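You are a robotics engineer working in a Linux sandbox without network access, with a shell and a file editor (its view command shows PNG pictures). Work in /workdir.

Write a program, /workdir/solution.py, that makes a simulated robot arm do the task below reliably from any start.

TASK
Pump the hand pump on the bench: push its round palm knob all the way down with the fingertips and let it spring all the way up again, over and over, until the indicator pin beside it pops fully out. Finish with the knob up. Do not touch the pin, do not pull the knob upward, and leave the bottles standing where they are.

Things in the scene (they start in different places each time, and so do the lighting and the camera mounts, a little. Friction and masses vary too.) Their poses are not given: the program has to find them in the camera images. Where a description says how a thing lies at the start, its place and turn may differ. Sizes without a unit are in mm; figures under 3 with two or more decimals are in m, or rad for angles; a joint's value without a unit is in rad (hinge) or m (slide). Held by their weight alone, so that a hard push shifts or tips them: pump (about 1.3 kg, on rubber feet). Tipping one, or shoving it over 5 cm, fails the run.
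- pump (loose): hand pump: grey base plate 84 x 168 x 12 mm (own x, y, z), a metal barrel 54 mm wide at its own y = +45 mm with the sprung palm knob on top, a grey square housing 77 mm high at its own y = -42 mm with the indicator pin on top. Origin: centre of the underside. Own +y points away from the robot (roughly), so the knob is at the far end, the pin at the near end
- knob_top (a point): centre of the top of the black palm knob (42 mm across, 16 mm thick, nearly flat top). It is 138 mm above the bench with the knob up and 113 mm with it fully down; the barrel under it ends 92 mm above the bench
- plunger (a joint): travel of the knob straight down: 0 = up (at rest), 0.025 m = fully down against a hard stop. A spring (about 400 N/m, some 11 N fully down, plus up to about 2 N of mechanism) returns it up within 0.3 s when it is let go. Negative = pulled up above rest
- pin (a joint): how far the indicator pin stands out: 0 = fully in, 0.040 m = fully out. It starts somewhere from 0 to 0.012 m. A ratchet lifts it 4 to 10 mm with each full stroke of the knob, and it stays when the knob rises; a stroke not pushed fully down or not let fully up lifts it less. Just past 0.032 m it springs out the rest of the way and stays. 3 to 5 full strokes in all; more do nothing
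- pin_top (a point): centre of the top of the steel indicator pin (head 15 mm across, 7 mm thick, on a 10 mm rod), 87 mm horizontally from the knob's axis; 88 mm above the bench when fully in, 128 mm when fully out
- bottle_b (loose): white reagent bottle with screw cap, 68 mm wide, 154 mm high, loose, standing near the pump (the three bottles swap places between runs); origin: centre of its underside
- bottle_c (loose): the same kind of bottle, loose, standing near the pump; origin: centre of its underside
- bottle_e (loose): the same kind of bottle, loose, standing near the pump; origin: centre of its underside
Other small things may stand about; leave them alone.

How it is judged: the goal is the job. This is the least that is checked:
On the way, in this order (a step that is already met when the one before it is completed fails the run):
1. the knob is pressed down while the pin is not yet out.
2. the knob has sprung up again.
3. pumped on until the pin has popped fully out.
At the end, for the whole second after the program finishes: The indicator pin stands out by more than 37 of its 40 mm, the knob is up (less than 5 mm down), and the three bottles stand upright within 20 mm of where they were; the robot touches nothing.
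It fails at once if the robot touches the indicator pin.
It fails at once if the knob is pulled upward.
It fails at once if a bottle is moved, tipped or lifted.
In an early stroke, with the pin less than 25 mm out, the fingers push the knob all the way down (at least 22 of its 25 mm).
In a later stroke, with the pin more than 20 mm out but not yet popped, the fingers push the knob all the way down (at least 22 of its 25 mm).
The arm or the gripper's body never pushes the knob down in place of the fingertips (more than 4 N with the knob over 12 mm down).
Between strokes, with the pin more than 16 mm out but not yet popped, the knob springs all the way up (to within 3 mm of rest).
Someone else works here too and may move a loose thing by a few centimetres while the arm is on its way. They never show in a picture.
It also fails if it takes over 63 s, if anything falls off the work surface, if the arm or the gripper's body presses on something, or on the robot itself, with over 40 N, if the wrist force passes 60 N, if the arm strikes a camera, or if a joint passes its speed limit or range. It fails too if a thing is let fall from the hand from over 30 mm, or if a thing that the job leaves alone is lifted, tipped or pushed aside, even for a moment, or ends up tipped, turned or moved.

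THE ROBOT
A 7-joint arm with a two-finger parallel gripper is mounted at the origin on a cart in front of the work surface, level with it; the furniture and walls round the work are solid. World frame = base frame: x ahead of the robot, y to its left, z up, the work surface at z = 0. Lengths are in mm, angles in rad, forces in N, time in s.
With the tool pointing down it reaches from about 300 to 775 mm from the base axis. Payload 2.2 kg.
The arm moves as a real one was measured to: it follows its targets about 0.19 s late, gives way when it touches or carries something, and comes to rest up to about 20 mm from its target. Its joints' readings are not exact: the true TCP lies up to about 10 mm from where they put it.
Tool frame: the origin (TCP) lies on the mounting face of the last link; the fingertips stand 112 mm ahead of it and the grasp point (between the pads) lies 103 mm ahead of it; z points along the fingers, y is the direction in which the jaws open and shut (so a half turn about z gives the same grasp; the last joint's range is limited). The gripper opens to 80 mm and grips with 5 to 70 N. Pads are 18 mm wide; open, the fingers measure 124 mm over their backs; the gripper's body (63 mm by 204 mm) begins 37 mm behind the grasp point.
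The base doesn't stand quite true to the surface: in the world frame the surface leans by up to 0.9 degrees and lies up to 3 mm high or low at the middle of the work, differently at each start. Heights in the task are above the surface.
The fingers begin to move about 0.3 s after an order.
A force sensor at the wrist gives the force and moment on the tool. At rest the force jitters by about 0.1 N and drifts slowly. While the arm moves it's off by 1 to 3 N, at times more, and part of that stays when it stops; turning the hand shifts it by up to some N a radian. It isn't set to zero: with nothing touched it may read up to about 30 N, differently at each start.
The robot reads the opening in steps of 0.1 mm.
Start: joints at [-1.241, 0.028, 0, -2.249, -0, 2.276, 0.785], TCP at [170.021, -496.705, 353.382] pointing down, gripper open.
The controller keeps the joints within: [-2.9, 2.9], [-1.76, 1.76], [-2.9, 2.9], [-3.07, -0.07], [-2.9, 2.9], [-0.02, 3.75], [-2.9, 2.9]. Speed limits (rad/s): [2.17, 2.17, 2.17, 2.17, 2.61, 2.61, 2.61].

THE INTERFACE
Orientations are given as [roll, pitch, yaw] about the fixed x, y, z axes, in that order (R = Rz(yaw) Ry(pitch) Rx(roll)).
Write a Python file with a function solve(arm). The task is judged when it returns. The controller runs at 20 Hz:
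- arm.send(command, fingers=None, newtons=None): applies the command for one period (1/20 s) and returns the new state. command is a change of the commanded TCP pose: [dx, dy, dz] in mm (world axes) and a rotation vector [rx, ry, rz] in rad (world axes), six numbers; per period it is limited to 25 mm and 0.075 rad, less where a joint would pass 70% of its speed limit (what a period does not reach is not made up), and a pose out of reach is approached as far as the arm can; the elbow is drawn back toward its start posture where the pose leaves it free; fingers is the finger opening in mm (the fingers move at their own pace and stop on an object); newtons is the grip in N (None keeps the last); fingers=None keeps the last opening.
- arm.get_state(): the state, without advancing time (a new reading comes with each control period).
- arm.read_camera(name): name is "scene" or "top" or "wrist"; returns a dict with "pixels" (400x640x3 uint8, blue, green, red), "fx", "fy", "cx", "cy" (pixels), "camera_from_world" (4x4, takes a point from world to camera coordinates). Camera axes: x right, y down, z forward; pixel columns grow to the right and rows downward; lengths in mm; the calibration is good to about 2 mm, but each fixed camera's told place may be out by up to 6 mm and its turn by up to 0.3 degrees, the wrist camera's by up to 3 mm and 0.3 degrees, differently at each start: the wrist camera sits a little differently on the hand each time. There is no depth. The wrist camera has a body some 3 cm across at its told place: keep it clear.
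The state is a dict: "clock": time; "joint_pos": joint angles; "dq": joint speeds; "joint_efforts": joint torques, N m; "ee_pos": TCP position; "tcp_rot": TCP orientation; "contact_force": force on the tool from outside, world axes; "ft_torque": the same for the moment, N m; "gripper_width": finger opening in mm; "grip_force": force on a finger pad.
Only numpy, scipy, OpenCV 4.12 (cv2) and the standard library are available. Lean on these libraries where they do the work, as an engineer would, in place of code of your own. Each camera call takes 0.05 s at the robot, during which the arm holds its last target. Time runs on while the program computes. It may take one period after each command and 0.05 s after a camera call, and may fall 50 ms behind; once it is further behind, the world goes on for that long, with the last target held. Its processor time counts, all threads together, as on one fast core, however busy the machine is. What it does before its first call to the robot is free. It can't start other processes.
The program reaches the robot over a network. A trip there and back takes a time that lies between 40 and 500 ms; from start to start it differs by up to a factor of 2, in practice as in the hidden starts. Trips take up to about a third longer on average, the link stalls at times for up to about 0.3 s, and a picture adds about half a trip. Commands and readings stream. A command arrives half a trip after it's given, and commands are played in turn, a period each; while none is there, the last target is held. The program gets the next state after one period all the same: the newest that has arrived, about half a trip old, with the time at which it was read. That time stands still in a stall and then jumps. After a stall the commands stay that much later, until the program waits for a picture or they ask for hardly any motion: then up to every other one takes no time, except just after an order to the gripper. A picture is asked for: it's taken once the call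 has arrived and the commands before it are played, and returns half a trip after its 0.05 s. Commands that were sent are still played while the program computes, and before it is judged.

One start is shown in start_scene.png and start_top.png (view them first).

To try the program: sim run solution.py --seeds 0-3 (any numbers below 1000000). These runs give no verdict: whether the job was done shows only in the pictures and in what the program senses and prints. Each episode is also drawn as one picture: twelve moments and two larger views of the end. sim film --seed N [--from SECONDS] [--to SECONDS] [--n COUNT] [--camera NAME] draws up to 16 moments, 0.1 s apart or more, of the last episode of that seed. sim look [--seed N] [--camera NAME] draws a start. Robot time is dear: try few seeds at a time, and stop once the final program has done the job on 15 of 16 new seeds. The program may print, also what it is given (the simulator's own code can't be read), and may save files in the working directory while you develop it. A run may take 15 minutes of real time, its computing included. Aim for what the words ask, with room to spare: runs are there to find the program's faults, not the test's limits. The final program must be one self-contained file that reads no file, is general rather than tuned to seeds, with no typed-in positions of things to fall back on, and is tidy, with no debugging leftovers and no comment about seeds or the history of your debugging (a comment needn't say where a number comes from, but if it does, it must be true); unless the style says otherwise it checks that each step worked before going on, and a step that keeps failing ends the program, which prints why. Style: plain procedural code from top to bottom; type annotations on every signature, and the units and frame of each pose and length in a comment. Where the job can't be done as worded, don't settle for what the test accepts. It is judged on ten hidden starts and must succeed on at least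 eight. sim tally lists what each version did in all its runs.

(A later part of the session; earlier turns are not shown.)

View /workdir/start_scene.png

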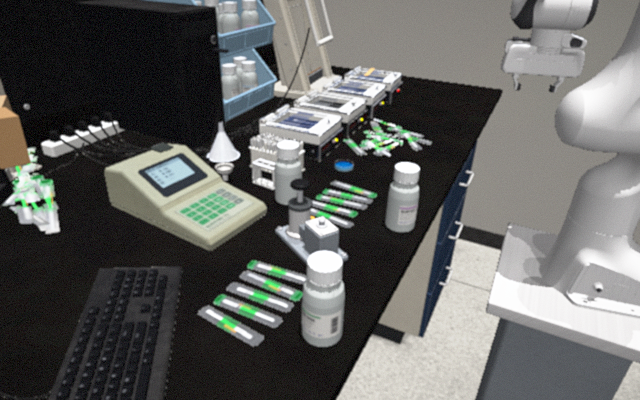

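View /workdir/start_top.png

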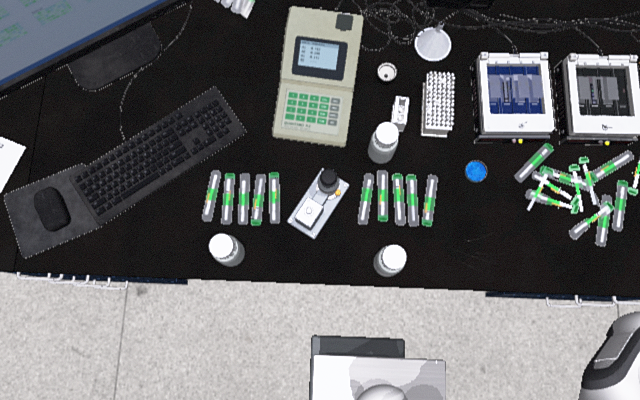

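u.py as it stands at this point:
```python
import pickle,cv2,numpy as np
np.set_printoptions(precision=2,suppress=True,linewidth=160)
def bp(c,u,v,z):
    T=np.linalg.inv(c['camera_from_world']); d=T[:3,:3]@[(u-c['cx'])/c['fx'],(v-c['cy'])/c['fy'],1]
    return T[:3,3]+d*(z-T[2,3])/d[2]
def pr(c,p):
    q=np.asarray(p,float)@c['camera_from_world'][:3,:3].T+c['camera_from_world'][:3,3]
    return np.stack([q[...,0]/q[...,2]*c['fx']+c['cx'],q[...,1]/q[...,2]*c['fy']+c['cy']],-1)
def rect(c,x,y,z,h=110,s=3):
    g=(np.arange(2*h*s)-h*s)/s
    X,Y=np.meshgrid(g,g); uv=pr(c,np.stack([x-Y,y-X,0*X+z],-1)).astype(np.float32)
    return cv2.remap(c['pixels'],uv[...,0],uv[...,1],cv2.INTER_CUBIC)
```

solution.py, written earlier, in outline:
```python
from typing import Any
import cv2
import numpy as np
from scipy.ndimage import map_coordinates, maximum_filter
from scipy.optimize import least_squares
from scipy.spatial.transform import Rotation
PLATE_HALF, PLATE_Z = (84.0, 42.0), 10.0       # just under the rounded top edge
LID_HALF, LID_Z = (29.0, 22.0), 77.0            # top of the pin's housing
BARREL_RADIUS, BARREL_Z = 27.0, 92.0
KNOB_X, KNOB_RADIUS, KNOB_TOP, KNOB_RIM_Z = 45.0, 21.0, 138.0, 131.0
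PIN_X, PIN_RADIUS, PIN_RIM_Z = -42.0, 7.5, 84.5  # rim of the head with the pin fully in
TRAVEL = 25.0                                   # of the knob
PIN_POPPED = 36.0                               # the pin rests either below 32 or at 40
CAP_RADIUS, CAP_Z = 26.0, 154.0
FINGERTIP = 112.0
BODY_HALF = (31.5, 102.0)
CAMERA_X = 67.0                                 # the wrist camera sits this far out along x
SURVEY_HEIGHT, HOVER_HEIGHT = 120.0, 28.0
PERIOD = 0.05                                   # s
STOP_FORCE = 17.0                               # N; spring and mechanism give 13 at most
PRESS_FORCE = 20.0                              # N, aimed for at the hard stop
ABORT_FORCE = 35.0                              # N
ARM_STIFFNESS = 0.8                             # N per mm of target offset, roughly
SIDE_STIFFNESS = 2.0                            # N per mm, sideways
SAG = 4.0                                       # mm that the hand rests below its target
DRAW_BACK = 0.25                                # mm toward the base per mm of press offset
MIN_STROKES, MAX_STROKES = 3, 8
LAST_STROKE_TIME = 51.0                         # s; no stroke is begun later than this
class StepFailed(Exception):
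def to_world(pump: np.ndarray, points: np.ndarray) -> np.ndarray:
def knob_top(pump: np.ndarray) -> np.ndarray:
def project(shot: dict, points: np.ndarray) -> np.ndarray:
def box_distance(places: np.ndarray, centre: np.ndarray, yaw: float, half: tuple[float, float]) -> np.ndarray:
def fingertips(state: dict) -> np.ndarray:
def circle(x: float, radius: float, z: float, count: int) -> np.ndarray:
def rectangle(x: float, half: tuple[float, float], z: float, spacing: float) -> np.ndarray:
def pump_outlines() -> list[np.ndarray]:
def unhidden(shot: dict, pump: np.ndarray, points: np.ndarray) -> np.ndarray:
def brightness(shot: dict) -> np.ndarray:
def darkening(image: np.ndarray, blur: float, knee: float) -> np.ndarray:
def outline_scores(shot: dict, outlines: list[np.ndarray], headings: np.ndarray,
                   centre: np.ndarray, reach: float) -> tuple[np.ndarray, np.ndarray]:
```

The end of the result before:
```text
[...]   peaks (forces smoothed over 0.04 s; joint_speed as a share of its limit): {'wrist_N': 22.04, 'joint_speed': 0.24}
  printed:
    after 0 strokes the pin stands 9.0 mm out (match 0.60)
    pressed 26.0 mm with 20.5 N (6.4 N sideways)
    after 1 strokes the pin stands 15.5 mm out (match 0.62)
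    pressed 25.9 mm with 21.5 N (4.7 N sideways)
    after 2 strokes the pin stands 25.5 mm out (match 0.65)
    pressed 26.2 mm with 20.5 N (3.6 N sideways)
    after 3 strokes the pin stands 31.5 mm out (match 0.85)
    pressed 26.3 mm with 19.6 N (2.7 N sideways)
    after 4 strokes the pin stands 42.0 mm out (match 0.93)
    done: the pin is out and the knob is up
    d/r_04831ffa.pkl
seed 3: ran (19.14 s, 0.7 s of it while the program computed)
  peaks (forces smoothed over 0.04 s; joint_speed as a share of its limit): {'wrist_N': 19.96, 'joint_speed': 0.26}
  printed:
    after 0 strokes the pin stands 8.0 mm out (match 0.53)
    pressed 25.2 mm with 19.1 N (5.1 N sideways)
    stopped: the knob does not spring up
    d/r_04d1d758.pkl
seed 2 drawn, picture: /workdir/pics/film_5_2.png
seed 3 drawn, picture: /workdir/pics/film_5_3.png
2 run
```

```bash
cd /workdir; cat > v.py <<'E'
from u import *
from solution import *
import sys
out=[]
for f in sys.argv[1:]:
  L,P=pickle.load(open(f,'rb'))
  q=search_pump(P[0][1],np.array([540.,0]),280); print(f,q,fit_pump(P[0][1],q)[1],find_bottles(P[0][1],q).ravel())
  for n,c,s in P:
    if n!='wrist':continue
    q,sh=fit_pump(c,search_pump(c,q[:2],80))
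    pin=rim_height(c,q,circle(PIN_X,PIN_RADIUS,PIN_RIM_Z,48),np.arange(-2,45,.5))
    kn=rim_height(c,q,circle(KNOB_X,KNOB_RADIUS,KNOB_RIM_Z,48),np.arange(-28,8,.5))
    print(round(s['clock'],1),q,round(sh,2),np.array([*pin,*kn]),fingertips(s)-knob_top(q),s['contact_force'],s['tcp_rot'],s['gripper_width'],find_bottles(c,q).ravel())
    im=c['pixels'].copy()
    m=np.vstack(pump_outlines())[:,:3]; m=np.vstack([m[unhidden(c,q,m)],circle(PIN_X,PIN_RADIUS,PIN_RIM_Z+pin[0],12)[:,:3]])
    for u,v in project(c,to_world(q,m)): cv2.circle(im,(int(round(u)),int(round(v))),0,(0,0,255),-1)
    out.append(im)
out+=[out[0]*0]*(-len(out)%3)
cv2.imwrite('m.png',np.vstack([np.hstack(out[i:i+3]) for i in range(0,len(out),3)]))
E
python3 v.py d/r_04831ffa.pkl d/r_04d1d758.pkl; python3 -c "
from u import *
L,P=pickle.load(open('d/r_04831ffa.pkl','rb'))
for c,s in L[150:450:3]: print(round(s['clock'],2),c[:3]+L[0][1]['ee_pos'],s['ee_pos'],s['contact_force'])
"
```

View /workdir/m.png

```text
d/r_04831ffa.pkl [464.   150.     0.    -0.15] 0.9543568464730291 [408.   2. 674.  30. 392. 320.]
5.1 [465.96 138.81   0.53  -0.15] 0.87 [11.    0.61  1.    0.92] [  8.46 -54.14 110.48] [-1.08 -1.36 -7.57] [ 3.13 -0.    1.67] 80.481 [681.96  20.81 453.96  50.81 619.96  70.81]
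7.2 [467.9  141.57   3.9   -0.14] 0.64 [9.  0.6 2.  0.6] [-3.63 -2.84 26.92] [-1.28 -1.39 -7.1 ] [-3.12 -0.01  1.71] 0.4169999999999999 []
9.6 [467.23 142.2    2.95  -0.13] 0.67 [ 15.     0.61 -20.5    0.46] [ -0.25  -0.7  -25.11] [-7.61 -2.42 13.42] [ 3.14 -0.01  1.71] 0.4169999999999999 [589.23 188.2 ]
11.4 [467.75 141.84   3.78  -0.14] 0.62 [15.5   0.62  0.    0.49] [ 3.94 -1.29 21.27] [-1.13 -1.39 -7.38] [3.13 0.   1.71] 0.4169999999999999 []
13.7 [467.16 142.48   3.39  -0.13] 0.61 [ 23.     0.84 -20.5    0.39] [ -4.15  -1.54 -24.92] [-1.87 -1.35  4.5 ] [3.13 0.   1.71] 0.4169999999999999 [585.16 188.48]
14.7 [467.05 142.49   3.24  -0.13] 0.63 [ 23.     0.84 -20.     0.43] [ -4.    -1.49 -25.39] [-5.7  -2.55 14.17] [3.13 0.   1.71] 0.4169999999999999 [583.05 188.49]
16.5 [467.77 142.02   4.1   -0.14] 0.63 [25.5   0.65 -1.    0.44] [-0.   -0.22 21.09] [-1.09 -1.29 -7.49] [3.13 0.01 1.7 ] 0.4169999999999999 [521.77 250.02]
18.9 [467.09 142.5    3.26  -0.14] 0.64 [ 31.5   0.9 -20.5   0.4] [ -4.41  -1.28 -25.37] [-4.54 -2.18 13.04] [3.12 0.   1.71] 0.4169999999999999 [583.09 188.5 ]
20.8 [467.6  142.09   4.13  -0.14] 0.6 [31.5   0.85  1.    0.48] [ 0.14  0.07 21.02] [-1.22 -1.29 -7.46] [3.13 0.01 1.7 ] 0.4169999999999999 [519.6  250.09]
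23.2 [467.04 142.49   3.26  -0.14] 0.64 [ 41.5    0.46 -18.     0.4 ] [ -4.73  -1.38 -25.37] [-3.68 -2.32 12.17] [3.12 0.   1.7 ] 0.4169999999999999 [583.04 188.49]
25.0 [467.73 142.08   4.03  -0.14] 0.6 [42.    0.93  1.    0.44] [-0.15 -0.06 21.05] [-1.22 -1.34 -7.16] [3.13 0.01 1.7 ] 0.4169999999999999 [521.73 250.08]
26.4 [468.64 141.22   5.12  -0.15] 0.58 [42.5   0.8   5.    0.64] [-0.56  0.85 68.94] [-1.2  -1.36 -7.48] [3.13 0.01 1.7 ] 0.4169999999999999 []
d/r_04d1d758.pkl [518.   150.     0.     0.37] 0.9083333333333333 [390. -38. 668.  14. 382. 324.]
5.8 [528.12 147.13   3.37   0.38] 0.78 [  4.5    0.74 -12.5    0.74] [ 30.29 -49.73 112.09] [ 2.06 -0.79  0.23] [3.13 0.01 2.25] 80.481 [678.12   7.13]
8.0 [528.1  150.59   3.96   0.38] 0.76 [ 7.5   0.49 -9.5   0.39] [-1.11 -4.92 28.28] [ 1.75 -0.92  0.2 ] [-3.12 -0.    2.29] 0.4169999999999999 []
9.6 [527.69 150.2    2.62   0.38] 0.71 [ 8.    0.53 -1.    0.51] [ 0.08  0.01 29.9 ] [ 1.69 -1.02  0.2 ] [-3.12 -0.    2.28] 0.4169999999999999 []
12.1 [527.35 151.87   3.26   0.38] 0.67 [ 16.     0.43 -27.5    0.36] [  0.44  -1.05 -25.82] [-3.19 -2.63 19.34] [3.14 0.01 2.27] 0.4169999999999999 []
13.9 [527.91 150.83   3.82   0.38] 0.73 [15.5   0.59 -7.    0.43] [ 3.08  1.32 23.3 ] [ 1.92 -0.81 -0.04] [3.14 0.01 2.26] 0.4169999999999999 []
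14.7 [528.09 150.97   4.2    0.38] 0.73 [15.5   0.58 -7.    0.39] [ 2.83  1.3  22.89] [ 1.79 -0.89 -0.06] [3.14 0.01 2.26] 0.4169999999999999 []
15.4 [527.97 150.88   3.98   0.38] 0.72 [16.    0.6  -6.5   0.42] [ 2.96  1.36 23.09] [ 1.9  -0.74 -0.05] [3.14 0.01 2.26] 0.4169999999999999 []
16.2 [527.6  150.54   3.09   0.38] 0.69 [16.    0.6  -6.    0.48] [ 3.42  1.46 23.96] [ 1.92 -0.82 -0.03] [3.14 0.01 2.26] 0.4169999999999999 []
17.5 [527.88 149.38   2.65   0.38] 0.75 [14.5   0.55  1.5   0.58] [ 3.58  2.63 71.24] [ 1.99 -0.8  -0.16] [3.14 0.01 2.25] 0.4169999999999999 []
8.78 [508.14 133.57 202.45] [511.45 133.71 231.11] [-3.28 -1.7   3.79]
8.93 [508.04 133.54 201.59] [511.19 133.82 227.86] [-7.41 -2.61 11.69]
9.08 [508.04 133.54 201.59] [511.12 133.97 227.82] [-7.39 -2.4  13.37]
9.23 [508.04 133.54 201.59] [511.08 134.13 227.82] [-7.44 -2.4  13.39]
9.38 [508.04 133.54 201.59] [511.05 134.27 227.83] [-7.61 -2.43 13.5 ]
9.74 [508.5  133.66 205.68] [510.98 134.52 227.83] [-7.49 -2.34 13.44]
9.89 [509.69 133.97 216.33] [510.98 134.56 227.89] [-7.46 -2.16 12.04]
10.04 [511.35 134.4  231.08] [511.   134.64 228.07] [-6.99 -2.02  7.22]
10.19 [513.18 134.87 247.46] [511.04 134.74 228.65] [-7.25 -2.42  1.95]
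10.34 [514.09 135.11 263.07] [510.93 134.82 233.94] [-5.13 -1.57 -0.93]
10.49 [514.09 135.11 275.44] [510.99 134.98 244.81] [-4.02 -1.15 -5.26]
10.64 [514.09 135.11 282.04] [513.14 134.75 256.36] [-0.67 -1.11 -8.22]
10.79 [514.09 135.11 282.53] [515.06 134.24 266.53] [-1.17 -1.64 -7.3 ]
10.94 [514.09 135.11 282.53] [515.23 134.31 273.41] [-1.37 -1.55 -6.98]
11.09 [514.09 135.11 282.53] [515.   134.55 275.13] [-1.27 -1.28 -7.29]
11.45 [514.05 135.12 282.3 ] [514.93 134.52 275.03] [-1.17 -1.41 -7.46]
11.6 [513.46 135.31 279.13] [514.92 134.55 275.03] [-1.26 -1.35 -7.39]
11.75 [512.3  135.69 272.86] [514.91 134.57 275.02] [-1.11 -1.37 -7.36]
11.9 [510.71 136.2  264.29] [514.83 134.82 274.98] [-1.12 -1.4  -7.09]
12.05 [508.93 136.11 254.21] [513.6  135.17 272.77] [-0.96 -1.38 -6.86]
12.2 [507.07 135.69 243.45] [511.28 135.44 265.97] [-0.67 -1.85 -6.78]
12.35 [505.23 135.27 232.83] [509.38 135.41 256.14] [-1.15 -1.14 -6.69]
12.5 [503.56 134.89 223.15] [508.53 135.24 246.67] [-1.69 -2.21 -2.4 ]
12.65 [502.19 134.58 215.23] [507.79 135.11 241.71] [-1.64 -1.54  0.18]
12.8 [501.27 134.37 209.89] [507.   134.97 237.12] [-1.35 -0.79  1.86]
12.95 [500.93 134.3  207.92] [506.46 134.9  232.54] [-1.42 -1.76  3.33]
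13.1 [500.93 134.3  207.92] [506.17 134.87 229.43] [-1.44 -1.13  4.17]
13.25 [500.93 134.3  207.92] [506.08 134.89 228.48] [-1.91 -1.24  4.51]
13.4 [500.93 134.3  207.92] [506.07 134.93 228.47] [-1.88 -1.43  4.56]
13.76 [500.86 134.3  205.94] [506.05 134.98 228.46] [-1.87 -1.44  4.5 ]
13.91 [500.63 134.31 199.91] [506.05 134.98 228.45] [-1.96 -1.36  4.56]
14.06 [500.56 134.32 197.92] [505.92 134.97 227.92] [-4.31 -2.27 10.93]
14.21 [500.56 134.32 197.92] [505.85 134.98 227.85] [-5.67 -2.55 13.62]
14.36 [500.56 134.32 197.92] [505.85 135.   227.84] [-5.68 -2.54 13.89]
14.51 [500.56 134.32 197.92] [505.85 135.   227.84] [-5.76 -2.52 13.94]
14.87 [501.21 134.46 202.2 ] [505.85 135.01 227.83] [-5.78 -2.57 14.26]
15.02 [502.89 134.82 213.32] [505.84 135.02 227.84] [-5.83 -2.55 13.8 ]
15.17 [505.22 135.32 228.72] [505.88 135.02 228.02] [-5.16 -2.21  8.37]
15.32 [507.81 135.88 245.84] [505.96 135.02 228.47] [-5.4  -2.21  2.9 ]
15.47 [510.15 136.38 262.1 ] [505.99 134.98 233.22] [-4.22 -2.05 -0.45]
15.62 [510.15 136.38 275.09] [506.63 135.06 244.1 ] [-3.77 -2.75 -4.21]
15.77 [510.15 136.38 282.01] [508.94 135.45 255.81] [-1.07 -0.39 -6.55]
15.92 [510.15 136.38 282.53] [510.98 135.79 266.27] [-0.87 -0.18 -7.25]
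16.07 [510.15 136.38 282.53] [511.22 135.91 273.42] [-1.03 -1.01 -7.1 ]
16.22 [510.15 136.38 282.53] [511.02 135.98 275.26] [-1.19 -1.29 -7.19]
16.57 [510.15 136.38 282.31] [510.95 135.9  275.18] [-1.05 -1.26 -7.43]
16.73 [510.14 136.42 279.32] [510.96 135.91 275.19] [-1.16 -1.29 -7.52]
16.88 [510.13 136.48 273.34] [510.95 135.92 275.18] [-1.15 -1.29 -7.41]
17.02 [510.12 136.57 265.06] [510.95 135.94 275.18] [-1.07 -1.28 -7.43]
17.18 [508.93 136.34 255.29] [510.72 135.98 273.34] [-1.79 -1.63 -7.08]
17.32 [506.88 135.88 244.69] [509.97 135.89 266.87] [-1.09 -0.62 -6.9 ]
17.48 [504.79 135.42 233.86] [509.06 135.74 257.27] [-1.3  -1.99 -7.89]
17.62 [502.78 134.97 223.48] [508.21 135.6  247.4 ] [-1.71 -1.79 -1.85]
17.77 [500.99 134.57 214.22] [507.43 135.46 242.15] [-1.67 -1.6  -0.95]
17.93 [499.55 134.25 206.78] [506.51 135.28 237.3 ] [-1.53 -1.48  1.59]
18.07 [498.59 134.04 201.81] [505.81 135.16 231.94] [-1.06 -1.1   3.99]
18.23 [498.25 133.96 200.01] [505.47 135.11 227.86] [-6.18 -2.5  15.6 ]
18.38 [498.25 133.96 200.01] [505.35 135.09 227.87] [-4.37 -2.18 12.63]
18.52 [498.25 133.96 200.01] [505.34 135.1  227.86] [-4.63 -2.15 12.95]
18.68 [498.25 133.96 200.01] [505.33 135.11 227.86] [-4.54 -2.29 13.01]
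19.04 [498.62 134.04 201.92] [505.33 135.12 227.87] [-4.54 -2.29 13.12]
19.19 [500.33 134.43 210.81] [505.34 135.11 227.87] [-4.57 -2.21 13.08]
19.34 [503.02 135.02 224.69] [505.36 135.13 227.99] [-4.08 -2.09  9.28]
19.49 [506.18 135.73 241.07] [505.4  135.15 228.25] [-3.69 -1.84  3.15]
19.64 [509.35 136.43 257.45] [505.42 135.13 231.35] [-3.22 -2.3   0.02]
19.79 [510.12 136.61 271.52] [505.96 135.19 241.  ] [-4.22 -1.84 -3.23]
19.94 [510.12 136.61 280.58] [507.73 135.49 252.56] [-1.27 -1.06 -7.79]
20.09 [510.12 136.61 282.53] [510.43 135.97 263.21] [-1.18 -0.83 -7.32]
20.24 [510.12 136.61 282.53] [511.25 136.16 271.64] [-0.85 -1.1  -7.31]
20.39 [510.12 136.61 282.53] [511.02 136.21 275.08] [-1.16 -1.16 -7.39]
20.54 [510.12 136.61 282.53] [510.93 136.22 275.17] [-1.14 -1.29 -7.66]
20.91 [510.11 136.6  280.7 ] [510.91 136.17 275.14] [-1.23 -1.33 -7.47]
21.06 [510.07 136.58 275.66] [510.91 136.16 275.14] [-1.15 -1.25 -7.48]
21.21 [510.02 136.55 268.1 ] [510.91 136.17 275.13] [-1.24 -1.31 -7.4 ]
21.36 [509.36 136.39 258.79] [510.84 136.16 274.44] [-1.42 -1.08 -6.81]
21.51 [507.07 135.87 248.52] [510.28 136.03 269.55] [-0.6  -1.18 -6.91]
21.66 [504.67 135.32 237.81] [509.31 135.79 260.85] [-1.78 -1.24 -6.45]
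21.81 [502.32 134.79 227.32] [507.99 135.51 250.45] [-0.61 -1.92 -5.61]
21.96 [500.18 134.3  217.72] [507.33 135.42 243.11] [-0.79 -1.8  -2.34]
22.11 [498.38 133.89 209.68] [506.46 135.26 237.69] [-0.87 -1.55  1.55]
22.26 [497.08 133.6  203.88] [505.55 135.09 233.47] [-0.31 -1.7   2.42]
22.41 [496.43 133.45 200.98] [504.91 134.97 228.7 ] [ 0.51 -1.46  3.72]
22.56 [496.38 133.44 200.77] [504.76 134.94 227.88] [-3.46 -2.21 11.55]
22.71 [496.38 133.44 200.77] [504.74 134.94 227.86] [-3.76 -2.24 12.21]
22.86 [496.38 133.44 200.77] [504.74 134.94 227.86] [-3.71 -2.19 12.19]
23.22 [496.49 133.46 201.26] [504.75 134.94 227.86] [-3.7  -2.17 12.21]
23.37 [497.97 133.8  207.85] [504.75 134.94 227.86] [-3.72 -2.19 12.39]
23.52 [500.73 134.43 220.21] [504.76 134.95 227.93] [-3.46 -2.16 10.26]
23.67 [504.23 135.22 235.86] [504.8  134.96 228.13] [-2.7  -1.84  4.05]
23.82 [507.92 136.06 252.34] [504.85 134.96 229.67] [-3.2  -2.01  1.57]
23.97 [509.98 136.53 267.31] [505.24 135.01 237.8 ] [-4.65 -2.74 -2.61]
24.12 [509.98 136.53 278.3 ] [506.5  135.21 249.09] [-1.7  -1.15 -6.52]
24.24 [509.98 136.53 282.53] [509.09 135.71 258.12] [-1.14 -1.48 -6.99]
24.42 [509.98 136.53 282.53] [511.04 136.09 269.21] [-1.49 -1.52 -7.19]
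24.57 [509.98 136.53 282.53] [510.94 136.12 274.39] [-1.06 -1.65 -7.05]
24.72 [509.98 136.53 282.53] [510.8  136.16 275.1 ] [-1.27 -1.47 -7.46]
25.11 [509.98 136.53 285.55] [510.76 136.11 275.06] [-1.16 -1.33 -7.42]
25.26 [509.98 136.53 298.19] [510.75 136.1  275.05] [-1.1  -1.4  -7.36]
25.41 [509.98 136.53 314.33] [510.77 136.07 276.83] [-1.54 -1.03 -8.19]
25.56 [509.98 136.53 326.97] [511.73 136.25 286.78] [-1.28 -1.72 -7.5 ]
```

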